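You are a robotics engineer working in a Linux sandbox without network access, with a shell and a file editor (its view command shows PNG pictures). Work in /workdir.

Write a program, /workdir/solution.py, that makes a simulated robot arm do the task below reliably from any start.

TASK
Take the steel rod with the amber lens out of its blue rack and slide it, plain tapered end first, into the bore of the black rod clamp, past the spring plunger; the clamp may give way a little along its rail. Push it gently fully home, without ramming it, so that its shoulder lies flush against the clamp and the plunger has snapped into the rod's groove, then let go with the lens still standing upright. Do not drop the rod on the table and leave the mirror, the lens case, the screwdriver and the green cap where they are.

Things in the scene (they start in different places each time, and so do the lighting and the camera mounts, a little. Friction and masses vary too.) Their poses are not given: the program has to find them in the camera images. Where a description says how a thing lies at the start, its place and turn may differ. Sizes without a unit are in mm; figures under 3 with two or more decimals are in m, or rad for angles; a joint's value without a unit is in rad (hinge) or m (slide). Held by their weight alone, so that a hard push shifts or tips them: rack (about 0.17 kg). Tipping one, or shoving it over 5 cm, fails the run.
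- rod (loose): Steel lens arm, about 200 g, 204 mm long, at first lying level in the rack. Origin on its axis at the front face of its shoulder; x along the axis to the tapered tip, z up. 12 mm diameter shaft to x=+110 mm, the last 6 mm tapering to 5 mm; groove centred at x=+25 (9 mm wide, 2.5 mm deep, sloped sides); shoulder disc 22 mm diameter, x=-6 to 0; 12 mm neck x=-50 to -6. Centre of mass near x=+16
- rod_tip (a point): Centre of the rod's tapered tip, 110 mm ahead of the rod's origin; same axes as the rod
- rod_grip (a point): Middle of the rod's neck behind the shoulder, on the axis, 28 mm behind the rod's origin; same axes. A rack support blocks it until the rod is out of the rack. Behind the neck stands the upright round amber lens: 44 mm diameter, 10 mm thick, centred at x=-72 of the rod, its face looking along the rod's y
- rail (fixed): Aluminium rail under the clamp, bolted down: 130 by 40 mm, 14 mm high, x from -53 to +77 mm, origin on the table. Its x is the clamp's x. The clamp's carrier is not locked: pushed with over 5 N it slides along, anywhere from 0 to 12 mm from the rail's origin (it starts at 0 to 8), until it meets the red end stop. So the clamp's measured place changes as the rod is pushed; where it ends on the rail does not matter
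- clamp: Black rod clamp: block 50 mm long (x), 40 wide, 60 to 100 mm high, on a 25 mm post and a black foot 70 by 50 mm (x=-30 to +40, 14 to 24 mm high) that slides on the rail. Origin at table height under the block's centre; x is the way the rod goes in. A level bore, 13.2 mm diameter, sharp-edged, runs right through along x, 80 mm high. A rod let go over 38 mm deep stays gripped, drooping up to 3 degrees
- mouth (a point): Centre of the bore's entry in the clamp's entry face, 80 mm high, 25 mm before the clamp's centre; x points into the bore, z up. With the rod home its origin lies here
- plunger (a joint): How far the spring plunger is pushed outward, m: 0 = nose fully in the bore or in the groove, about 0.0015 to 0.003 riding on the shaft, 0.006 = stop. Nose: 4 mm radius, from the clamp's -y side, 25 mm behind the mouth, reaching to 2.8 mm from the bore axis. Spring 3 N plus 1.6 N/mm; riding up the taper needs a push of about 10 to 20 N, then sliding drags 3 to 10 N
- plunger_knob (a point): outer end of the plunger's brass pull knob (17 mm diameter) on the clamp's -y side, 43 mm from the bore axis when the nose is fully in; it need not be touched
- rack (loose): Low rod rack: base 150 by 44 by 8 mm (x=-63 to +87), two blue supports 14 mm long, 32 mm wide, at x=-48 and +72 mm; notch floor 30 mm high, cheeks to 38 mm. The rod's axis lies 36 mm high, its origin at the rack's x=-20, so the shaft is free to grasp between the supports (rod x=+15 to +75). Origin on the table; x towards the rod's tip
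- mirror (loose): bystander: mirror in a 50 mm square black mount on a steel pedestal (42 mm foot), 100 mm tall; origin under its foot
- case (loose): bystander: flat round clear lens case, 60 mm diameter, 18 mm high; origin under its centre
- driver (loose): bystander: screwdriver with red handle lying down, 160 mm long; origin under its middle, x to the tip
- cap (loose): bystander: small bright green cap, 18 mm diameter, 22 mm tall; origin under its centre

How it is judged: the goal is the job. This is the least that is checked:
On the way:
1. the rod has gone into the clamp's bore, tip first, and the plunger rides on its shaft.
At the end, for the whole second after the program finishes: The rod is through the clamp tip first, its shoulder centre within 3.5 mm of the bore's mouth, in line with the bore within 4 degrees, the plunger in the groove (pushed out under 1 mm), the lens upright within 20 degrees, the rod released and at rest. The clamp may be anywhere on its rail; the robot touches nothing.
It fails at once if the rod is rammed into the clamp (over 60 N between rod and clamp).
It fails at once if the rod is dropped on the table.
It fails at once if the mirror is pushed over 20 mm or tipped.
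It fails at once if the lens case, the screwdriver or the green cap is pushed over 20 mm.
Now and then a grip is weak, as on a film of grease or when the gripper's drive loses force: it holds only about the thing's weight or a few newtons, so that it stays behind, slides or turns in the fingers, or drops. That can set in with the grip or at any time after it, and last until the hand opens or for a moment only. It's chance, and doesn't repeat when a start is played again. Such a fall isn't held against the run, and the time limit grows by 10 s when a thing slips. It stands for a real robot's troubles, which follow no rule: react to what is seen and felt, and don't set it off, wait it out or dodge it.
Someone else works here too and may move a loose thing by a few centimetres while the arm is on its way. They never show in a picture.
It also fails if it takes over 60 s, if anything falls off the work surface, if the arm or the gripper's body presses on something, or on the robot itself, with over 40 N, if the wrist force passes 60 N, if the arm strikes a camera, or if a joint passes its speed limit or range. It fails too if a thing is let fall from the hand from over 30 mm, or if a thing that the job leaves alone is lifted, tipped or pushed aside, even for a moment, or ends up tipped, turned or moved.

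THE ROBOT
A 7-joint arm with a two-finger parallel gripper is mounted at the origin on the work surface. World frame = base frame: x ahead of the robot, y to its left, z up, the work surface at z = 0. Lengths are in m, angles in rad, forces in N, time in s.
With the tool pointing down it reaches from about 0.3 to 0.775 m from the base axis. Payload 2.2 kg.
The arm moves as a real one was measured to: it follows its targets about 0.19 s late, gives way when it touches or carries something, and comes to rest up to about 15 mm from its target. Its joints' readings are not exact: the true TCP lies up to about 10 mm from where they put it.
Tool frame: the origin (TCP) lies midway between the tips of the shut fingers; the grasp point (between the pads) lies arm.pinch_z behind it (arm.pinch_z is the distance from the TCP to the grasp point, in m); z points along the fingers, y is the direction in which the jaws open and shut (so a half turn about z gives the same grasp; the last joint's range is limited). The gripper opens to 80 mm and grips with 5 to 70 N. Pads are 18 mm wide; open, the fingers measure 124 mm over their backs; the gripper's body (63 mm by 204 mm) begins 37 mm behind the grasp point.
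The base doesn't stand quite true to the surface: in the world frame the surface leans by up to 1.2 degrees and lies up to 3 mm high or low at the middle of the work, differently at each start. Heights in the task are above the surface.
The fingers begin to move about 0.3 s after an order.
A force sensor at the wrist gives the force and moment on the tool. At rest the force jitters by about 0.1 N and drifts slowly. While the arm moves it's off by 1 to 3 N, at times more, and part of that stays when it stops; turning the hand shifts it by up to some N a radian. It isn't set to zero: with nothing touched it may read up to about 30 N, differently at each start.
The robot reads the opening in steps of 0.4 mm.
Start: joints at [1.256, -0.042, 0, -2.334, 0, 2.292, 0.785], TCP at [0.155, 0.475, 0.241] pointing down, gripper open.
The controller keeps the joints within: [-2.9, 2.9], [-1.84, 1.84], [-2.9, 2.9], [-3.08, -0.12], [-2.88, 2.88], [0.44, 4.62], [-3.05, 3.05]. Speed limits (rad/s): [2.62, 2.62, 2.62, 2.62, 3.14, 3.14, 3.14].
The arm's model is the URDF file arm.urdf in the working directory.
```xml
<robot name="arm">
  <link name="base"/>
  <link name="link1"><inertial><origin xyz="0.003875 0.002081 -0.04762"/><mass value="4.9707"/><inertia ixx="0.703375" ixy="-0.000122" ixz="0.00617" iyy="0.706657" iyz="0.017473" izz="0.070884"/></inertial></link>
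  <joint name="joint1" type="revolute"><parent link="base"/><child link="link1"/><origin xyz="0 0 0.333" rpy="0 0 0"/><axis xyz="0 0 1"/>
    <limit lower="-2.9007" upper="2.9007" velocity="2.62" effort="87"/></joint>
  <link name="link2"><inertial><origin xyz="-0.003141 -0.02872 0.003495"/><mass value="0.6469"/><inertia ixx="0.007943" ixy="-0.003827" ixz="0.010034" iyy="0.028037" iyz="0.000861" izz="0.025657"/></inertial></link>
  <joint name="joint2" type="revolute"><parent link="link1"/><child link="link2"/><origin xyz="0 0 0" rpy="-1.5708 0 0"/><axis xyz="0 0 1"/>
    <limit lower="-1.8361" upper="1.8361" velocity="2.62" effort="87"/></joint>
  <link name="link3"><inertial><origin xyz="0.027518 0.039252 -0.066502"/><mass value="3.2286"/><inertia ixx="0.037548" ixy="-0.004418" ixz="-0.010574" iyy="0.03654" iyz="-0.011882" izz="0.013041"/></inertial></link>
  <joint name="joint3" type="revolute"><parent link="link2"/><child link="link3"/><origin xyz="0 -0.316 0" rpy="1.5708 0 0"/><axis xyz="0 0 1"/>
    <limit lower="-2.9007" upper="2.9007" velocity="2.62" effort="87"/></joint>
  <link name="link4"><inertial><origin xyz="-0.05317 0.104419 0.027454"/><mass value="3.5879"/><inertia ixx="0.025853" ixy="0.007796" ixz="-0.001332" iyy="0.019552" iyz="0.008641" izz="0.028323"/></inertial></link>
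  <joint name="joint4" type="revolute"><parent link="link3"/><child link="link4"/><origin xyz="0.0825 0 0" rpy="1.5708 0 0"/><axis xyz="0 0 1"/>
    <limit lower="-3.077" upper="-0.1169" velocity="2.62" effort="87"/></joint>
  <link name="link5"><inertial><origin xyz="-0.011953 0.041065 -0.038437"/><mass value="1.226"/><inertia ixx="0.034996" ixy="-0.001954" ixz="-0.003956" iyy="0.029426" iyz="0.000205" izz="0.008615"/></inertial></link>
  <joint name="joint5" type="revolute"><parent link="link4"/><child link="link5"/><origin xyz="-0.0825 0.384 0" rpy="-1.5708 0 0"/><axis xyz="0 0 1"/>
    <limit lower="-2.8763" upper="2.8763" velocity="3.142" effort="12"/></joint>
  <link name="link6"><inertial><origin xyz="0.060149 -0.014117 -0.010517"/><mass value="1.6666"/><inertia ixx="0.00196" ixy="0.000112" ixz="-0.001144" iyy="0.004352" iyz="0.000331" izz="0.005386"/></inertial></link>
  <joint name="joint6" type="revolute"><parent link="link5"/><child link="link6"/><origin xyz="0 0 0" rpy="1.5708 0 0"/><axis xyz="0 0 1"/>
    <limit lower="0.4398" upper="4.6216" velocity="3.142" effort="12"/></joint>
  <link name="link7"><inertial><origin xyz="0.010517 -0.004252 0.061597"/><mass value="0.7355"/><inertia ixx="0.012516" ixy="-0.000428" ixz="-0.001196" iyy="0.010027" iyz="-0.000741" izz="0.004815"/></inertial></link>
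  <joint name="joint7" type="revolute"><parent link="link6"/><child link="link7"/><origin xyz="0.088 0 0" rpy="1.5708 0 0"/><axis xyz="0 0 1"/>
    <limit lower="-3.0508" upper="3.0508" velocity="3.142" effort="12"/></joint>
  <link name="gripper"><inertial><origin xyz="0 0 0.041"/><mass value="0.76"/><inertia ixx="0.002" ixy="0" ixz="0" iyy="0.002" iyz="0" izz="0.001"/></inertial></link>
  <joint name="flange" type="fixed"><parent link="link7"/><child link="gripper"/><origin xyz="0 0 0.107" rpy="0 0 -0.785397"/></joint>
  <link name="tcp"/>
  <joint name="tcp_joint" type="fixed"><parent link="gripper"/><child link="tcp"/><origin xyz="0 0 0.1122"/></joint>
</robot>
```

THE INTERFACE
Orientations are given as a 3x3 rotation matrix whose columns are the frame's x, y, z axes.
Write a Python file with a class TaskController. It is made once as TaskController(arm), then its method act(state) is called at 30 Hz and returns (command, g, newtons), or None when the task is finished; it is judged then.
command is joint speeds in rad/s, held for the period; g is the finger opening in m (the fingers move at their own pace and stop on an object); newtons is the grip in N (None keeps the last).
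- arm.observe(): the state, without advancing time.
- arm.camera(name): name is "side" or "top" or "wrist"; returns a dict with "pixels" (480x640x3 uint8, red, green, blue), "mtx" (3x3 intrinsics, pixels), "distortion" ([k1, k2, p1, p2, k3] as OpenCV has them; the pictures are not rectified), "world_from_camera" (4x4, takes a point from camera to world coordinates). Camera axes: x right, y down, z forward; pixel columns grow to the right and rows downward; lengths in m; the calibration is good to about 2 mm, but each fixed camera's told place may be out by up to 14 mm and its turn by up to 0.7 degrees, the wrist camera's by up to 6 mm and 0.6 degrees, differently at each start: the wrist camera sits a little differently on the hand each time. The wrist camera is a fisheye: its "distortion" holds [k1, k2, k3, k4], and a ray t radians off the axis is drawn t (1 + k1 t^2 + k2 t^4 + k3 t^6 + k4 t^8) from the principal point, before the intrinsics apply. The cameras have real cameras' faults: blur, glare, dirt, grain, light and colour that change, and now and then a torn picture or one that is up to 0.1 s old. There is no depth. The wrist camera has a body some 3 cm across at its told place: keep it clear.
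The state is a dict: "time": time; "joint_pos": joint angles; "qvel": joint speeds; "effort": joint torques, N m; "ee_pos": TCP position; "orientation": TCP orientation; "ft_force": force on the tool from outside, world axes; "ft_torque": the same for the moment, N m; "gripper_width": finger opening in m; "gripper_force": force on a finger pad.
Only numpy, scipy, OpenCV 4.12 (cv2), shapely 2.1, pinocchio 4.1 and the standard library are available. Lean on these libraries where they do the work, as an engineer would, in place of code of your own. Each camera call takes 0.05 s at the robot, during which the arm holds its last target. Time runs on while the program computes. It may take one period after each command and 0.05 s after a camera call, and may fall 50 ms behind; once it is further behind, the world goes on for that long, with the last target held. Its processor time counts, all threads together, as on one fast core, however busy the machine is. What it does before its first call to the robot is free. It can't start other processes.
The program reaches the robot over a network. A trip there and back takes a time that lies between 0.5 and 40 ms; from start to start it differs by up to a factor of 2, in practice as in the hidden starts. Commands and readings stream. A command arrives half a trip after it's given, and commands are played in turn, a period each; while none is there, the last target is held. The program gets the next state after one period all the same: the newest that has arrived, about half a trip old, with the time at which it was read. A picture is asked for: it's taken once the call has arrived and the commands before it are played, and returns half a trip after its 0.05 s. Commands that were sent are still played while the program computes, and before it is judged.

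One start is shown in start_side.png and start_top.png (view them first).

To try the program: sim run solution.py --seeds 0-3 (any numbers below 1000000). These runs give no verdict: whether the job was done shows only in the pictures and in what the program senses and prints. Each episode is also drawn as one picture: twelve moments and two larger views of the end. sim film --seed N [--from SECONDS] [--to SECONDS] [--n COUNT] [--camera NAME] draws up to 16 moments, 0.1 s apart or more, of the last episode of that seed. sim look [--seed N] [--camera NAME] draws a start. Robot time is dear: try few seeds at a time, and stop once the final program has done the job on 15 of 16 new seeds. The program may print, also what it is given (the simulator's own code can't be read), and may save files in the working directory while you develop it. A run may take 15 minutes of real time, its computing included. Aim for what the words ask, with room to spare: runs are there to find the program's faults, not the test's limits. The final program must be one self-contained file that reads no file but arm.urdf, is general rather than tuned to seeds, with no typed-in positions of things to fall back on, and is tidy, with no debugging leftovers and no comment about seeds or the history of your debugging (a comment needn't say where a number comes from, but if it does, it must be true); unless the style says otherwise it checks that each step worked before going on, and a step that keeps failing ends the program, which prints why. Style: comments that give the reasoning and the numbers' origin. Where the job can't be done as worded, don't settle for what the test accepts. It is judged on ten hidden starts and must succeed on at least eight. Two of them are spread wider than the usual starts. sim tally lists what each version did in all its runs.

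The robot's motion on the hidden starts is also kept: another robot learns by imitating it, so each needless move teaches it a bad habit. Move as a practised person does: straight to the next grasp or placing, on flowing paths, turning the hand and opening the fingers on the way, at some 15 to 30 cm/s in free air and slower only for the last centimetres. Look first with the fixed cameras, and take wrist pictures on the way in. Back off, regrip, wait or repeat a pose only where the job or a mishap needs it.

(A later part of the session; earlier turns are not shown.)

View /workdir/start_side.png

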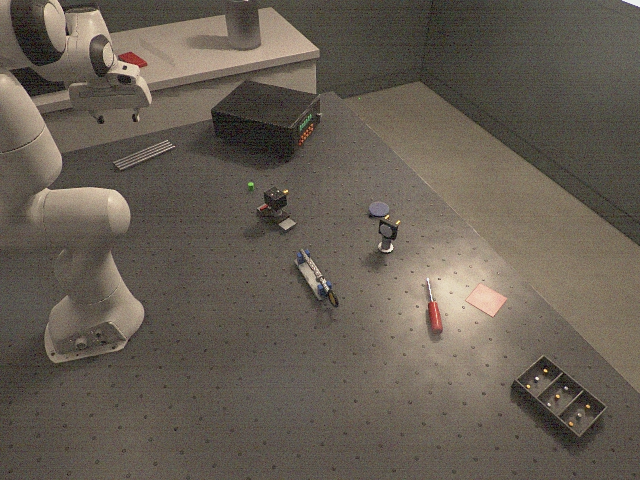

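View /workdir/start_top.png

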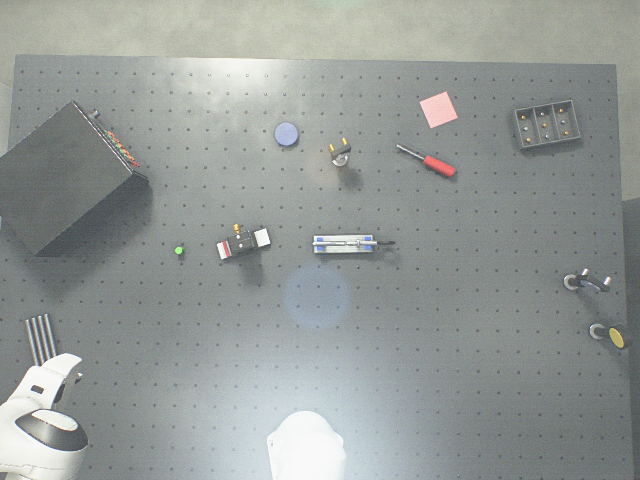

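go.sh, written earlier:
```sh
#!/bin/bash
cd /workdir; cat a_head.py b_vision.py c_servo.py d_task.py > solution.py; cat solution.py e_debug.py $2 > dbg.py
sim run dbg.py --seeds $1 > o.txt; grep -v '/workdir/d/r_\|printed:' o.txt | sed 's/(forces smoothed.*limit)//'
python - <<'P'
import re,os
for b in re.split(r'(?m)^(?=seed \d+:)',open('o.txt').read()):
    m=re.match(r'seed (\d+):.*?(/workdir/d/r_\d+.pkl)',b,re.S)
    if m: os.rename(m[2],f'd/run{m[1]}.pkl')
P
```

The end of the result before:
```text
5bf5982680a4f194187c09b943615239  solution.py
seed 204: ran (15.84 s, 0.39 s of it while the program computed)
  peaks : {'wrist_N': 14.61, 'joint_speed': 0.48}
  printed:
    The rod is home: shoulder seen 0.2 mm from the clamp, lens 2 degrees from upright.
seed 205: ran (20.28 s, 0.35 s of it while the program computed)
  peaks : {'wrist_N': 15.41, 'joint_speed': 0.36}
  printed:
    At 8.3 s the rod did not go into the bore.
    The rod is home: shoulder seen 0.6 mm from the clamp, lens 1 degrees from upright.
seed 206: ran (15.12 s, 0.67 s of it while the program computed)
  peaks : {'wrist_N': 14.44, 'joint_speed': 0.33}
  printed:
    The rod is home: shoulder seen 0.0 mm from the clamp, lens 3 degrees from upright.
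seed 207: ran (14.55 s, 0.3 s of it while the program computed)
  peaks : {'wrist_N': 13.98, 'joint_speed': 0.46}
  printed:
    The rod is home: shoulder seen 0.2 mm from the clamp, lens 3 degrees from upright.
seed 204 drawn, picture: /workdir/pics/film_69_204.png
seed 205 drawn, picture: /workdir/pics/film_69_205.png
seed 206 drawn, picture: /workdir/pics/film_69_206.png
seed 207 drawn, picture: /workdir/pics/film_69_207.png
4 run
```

```bash
cd /workdir && sim film --seed 205 --from 7.2 --to 10.2 --n 12 --camera wrist; cat > ends.py <<'E'
import cv2,sys,glob,numpy as np,os
o=[]
for s in sys.argv[1:]:
    im=cv2.imread(max(glob.glob(f'pics/film_*_{s}.png'),key=os.path.getmtime))
    a,b=im[:225,:300],im[450:675,900:]
    c=lambda x:cv2.resize(x[65:200,85:245],(480,405),interpolation=cv2.INTER_CUBIC)
    w=cv2.resize(im[675+100:675+300,215:385],(344,405),interpolation=cv2.INTER_CUBIC)
    r=np.hstack([c(a),c(b),c(cv2.absdiff(a,b).clip(0,63)*4),w]);cv2.putText(r,s,(5,25),0,.8,(0,255,255),2);o.append(r)
cv2.imwrite('m.png',np.vstack(o))
E
python ends.py 204 205 206 207; cp $(ls -t pics/part_* | head -1) p.png
```

View /workdir/m.png

View /workdir/p.png

```text
picture: /workdir/pics/part_3_205.png
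```

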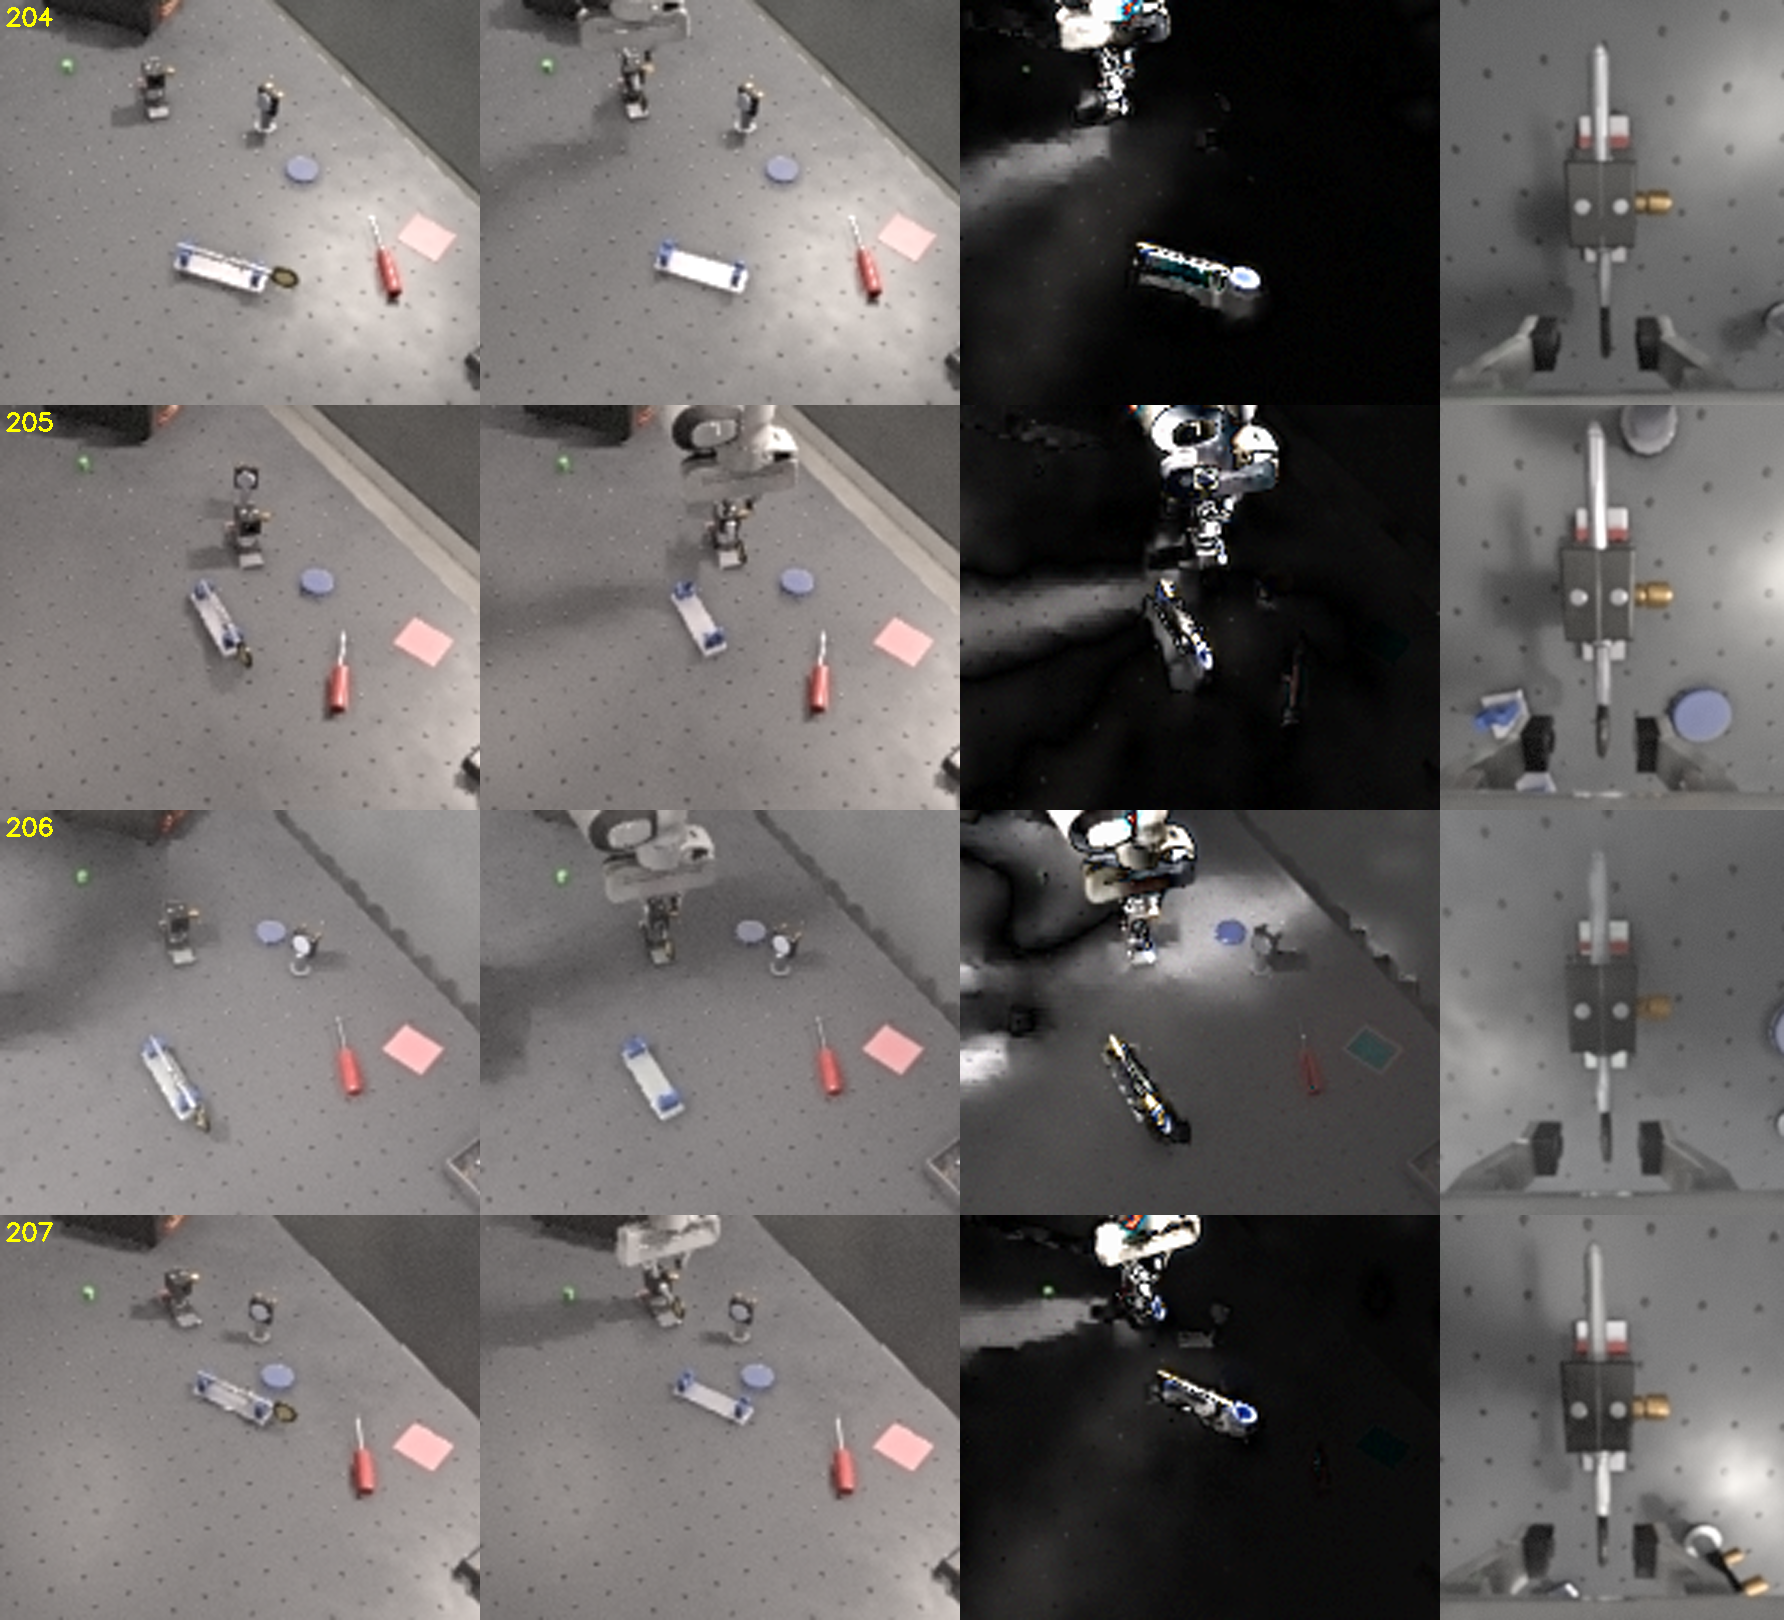

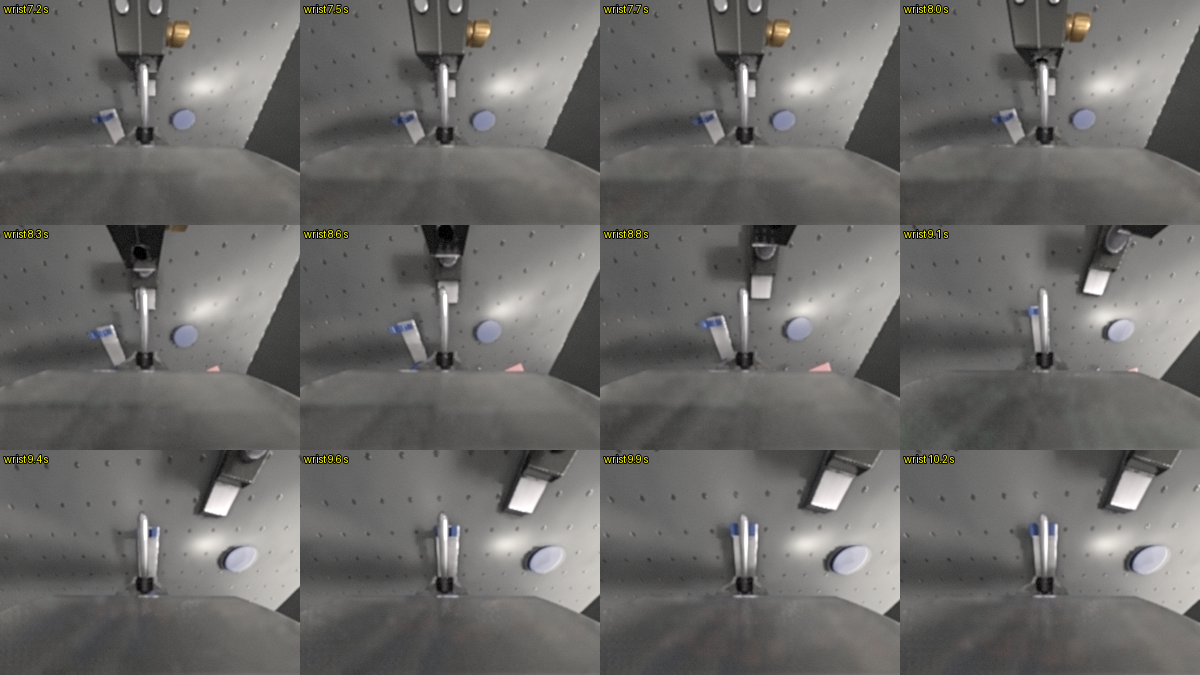

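```bash
cd /workdir && sim film --seed 205 --from 5.4 --to 7.2 --n 16 --camera wrist; cp $(ls -t pics/part_* | head -1) m2.png; printf '\nTMAX=8\n' > x_t.py; ./go.sh 205 x_t.py; python rep.py 205 4.4 8
```

View /workdir/m2.png

View /workdir/p.png

```text
picture: /workdir/pics/part_4_205.png
seed 205: ran (9.32 s, 0.05 s of it while the program computed)
  peaks : {'wrist_N': 5.32, 'joint_speed': 0.34}
    0.0:pick 4.6:carry 6.5:insert 
seed 205 drawn, picture: /workdir/pics/film_70_205.png
1 run
#16 t=4.42 v=0.000 z=0.121 table [(array([-0.18,  0.02,  0.02]), array([-1.28,  0.41]))]
     rack p=[ 535.14 -179.66   41.22] yaw=88.0 n=[-1.26  0.42] sl=0.3 sc=0.60/228 @4.51
#17 t=4.67 v=0.003 z=0.121 table [(array([-0.05, -0.02,  0.01]), array([-1.28,  0.37]))]
     clamp p=[662.94 -25.73  87.09] yaw=77.6 n=[-1.28  0.38] sl=-2.7 sc=0.46/115 @4.76
     held tip [ 93.62  -0.22 -10.4 ] [-0.03  0.23] 0.59/91
#18 t=4.96 v=0.133 z=0.135 table [(array([ 0.51, -0.2 ,  0.54]), array([-1.35,  0.01]))]
     clamp p=[660.74 -27.18  87.58] yaw=78.3 n=[-1.3   0.26] sl=-2.6 sc=0.34/117 @5.04
     clamp p=[660.01 -28.02  87.57] yaw=79.8 n=[-1.31  0.19] sl=-1.6 sc=0.37/114 @5.14
     held tip [ 93.63  -0.2  -10.4 ] [0.01 0.23] 0.74/91
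#19 t=5.24 v=0.205 z=0.173 table [(array([ 0.75, -0.75, -0.54]), array([-1.08,  0.43]))]
     clamp p=[661.91 -24.95  87.15] yaw=79.5 n=[-1.26  0.3 ] sl=-3.5 sc=0.38/95 @5.33
     clamp p=[662.64 -24.    87.02] yaw=77.7 n=[-1.24  0.37] sl=-4.6 sc=0.37/94 @5.42
     held tip [ 93.66   0.08 -10.4 ] [0.12 0.23] 0.71/90
#20 t=5.53 v=0.150 z=0.172 table [(array([ 0.09, -0.83, -0.3 ]), array([-1.29,  0.46]))]
     held tip [ 93.72   0.16 -10.4 ] [0.19 0.23] 0.65/90
#21 t=5.81 v=0.048 z=0.168 table [(array([-0.16, -0.17,  0.04]), array([-1.34,  0.57]))]
     clamp p=[663.51 -24.65  86.85] yaw=78.6 n=[-1.31  0.48] sl=-5.4 sc=0.42/76 @5.89
     clamp p=[662.6  -24.6   86.82] yaw=79.8 n=[-1.31  0.48] sl=-5.6 sc=0.42/74 @5.99
     held tip [ 93.73  -0.01 -10.4 ] [0.13 0.23] 0.66/91
#22 t=6.09 v=0.036 z=0.167 table [(array([0.01, 0.17, 0.07]), array([-1.37,  0.51]))]
     clamp p=[662.87 -25.07  86.86] yaw=78.5 n=[-1.35  0.49] sl=-4.3 sc=0.43/88 @6.17
     clamp p=[662.94 -25.21  86.83] yaw=78.3 n=[-1.35  0.49] sl=-4.2 sc=0.41/88 @6.28
     held tip [ 93.74   0.01 -10.4 ] [0.15 0.23] 0.64/91
#23 t=6.38 v=0.041 z=0.168 table [(array([0.2 , 0.07, 0.14]), array([-1.38,  0.54]))]
     clamp p=[663.77 -28.    87.1 ] yaw=79.1 n=[-1.36  0.52] sl=-2.1 sc=0.40/97 @6.46
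```

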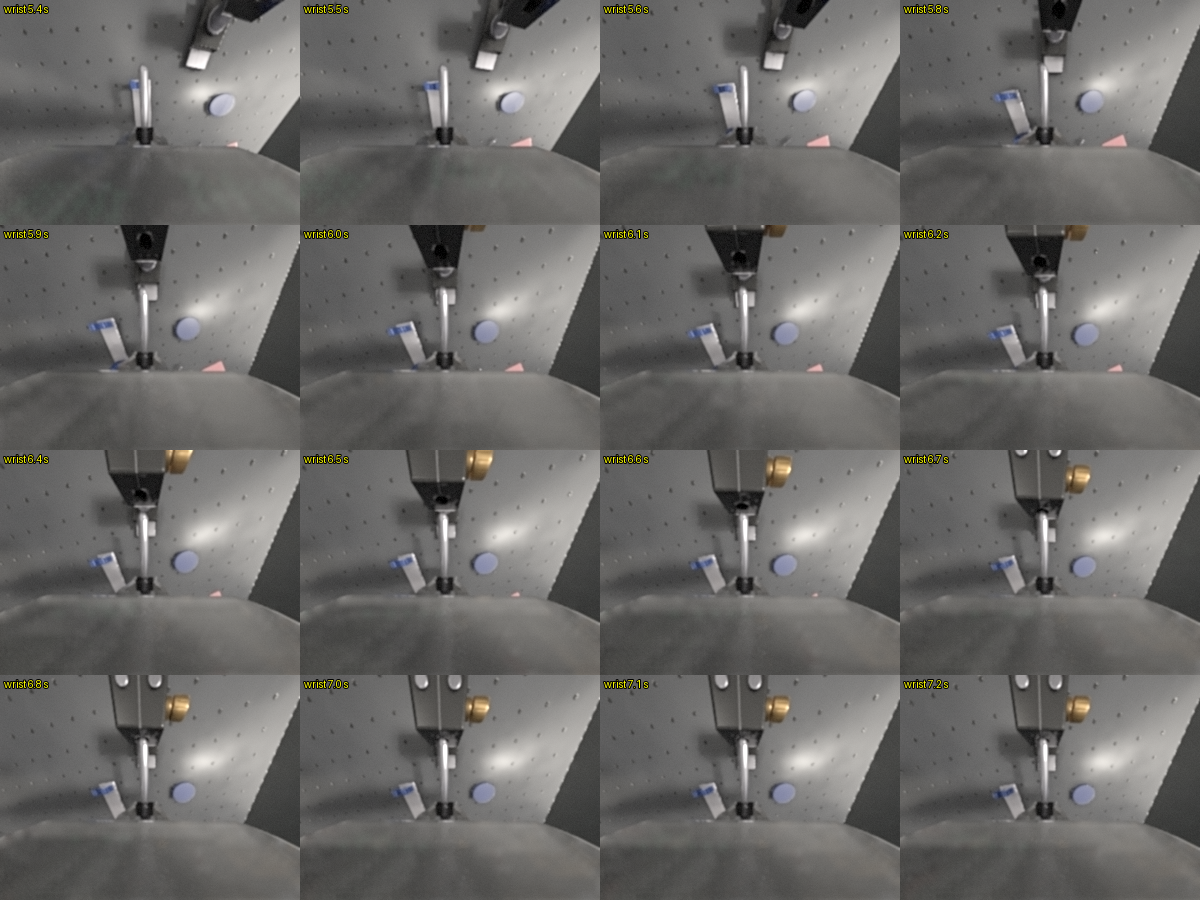

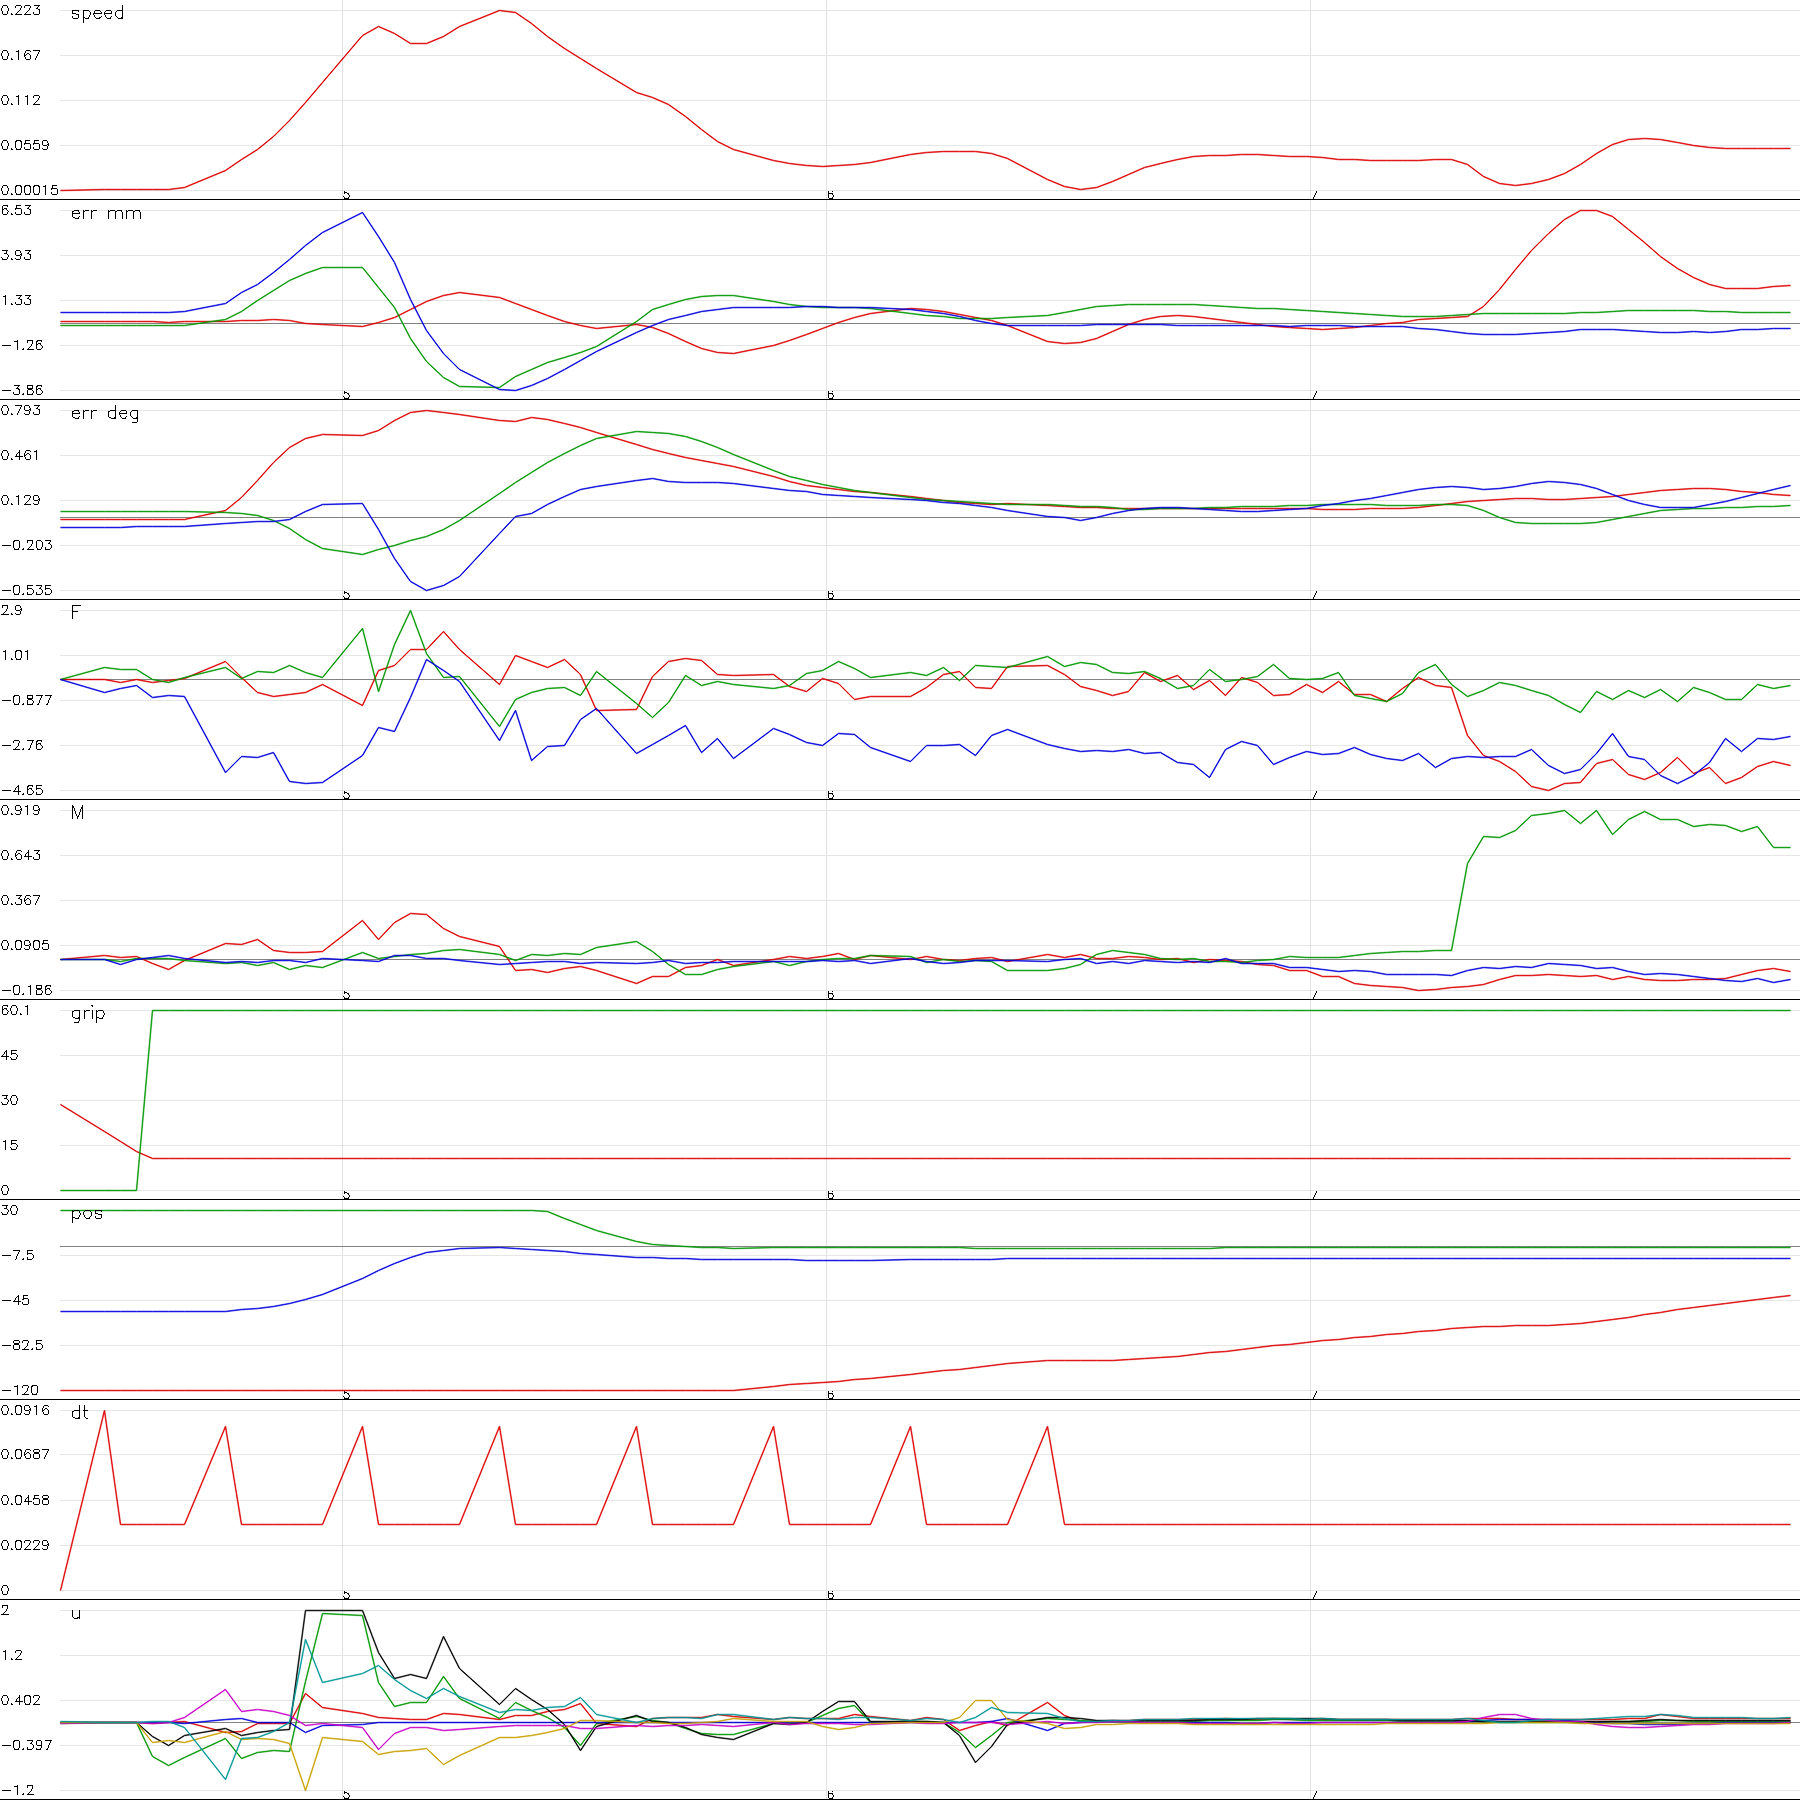

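```bash
cd /workdir && md5sum solution.py; sim run solution.py --seeds 208-211 | sed 's/(forces smoothed.*limit)//' | grep -v 'drawn\|printed'; python ends.py 208 209 210 211
```

View /workdir/m.png

```text
5bf5982680a4f194187c09b943615239  solution.py
seed 208: ran (16.97 s, 0.17 s of it while the program computed)
  peaks : {'wrist_N': 14.53, 'joint_speed': 0.63}
    At 4.9 s the grip is weak.
    The rod is home: shoulder seen 0.0 mm from the clamp, lens 10 degrees from upright.
seed 209: ran (17.95 s, 0.46 s of it while the program computed)
  peaks : {'wrist_N': 13.99, 'joint_speed': 0.32}
    At 5.6 s the grip is weak.
    The rod is home: shoulder seen 0.1 mm from the clamp, lens 6 degrees from upright.
seed 210: ran (15.6 s, 0.17 s of it while the program computed)
  peaks : {'wrist_N': 14.68, 'joint_speed': 0.3}
    The rod is home: shoulder seen 0.0 mm from the clamp, lens 2 degrees from upright.
seed 211: ran (14.35 s, 0.17 s of it while the program computed)
  peaks : {'wrist_N': 13.44, 'joint_speed': 0.63}
    The rod is home: shoulder seen 0.1 mm from the clamp, lens 2 degrees from upright.
4 run
```

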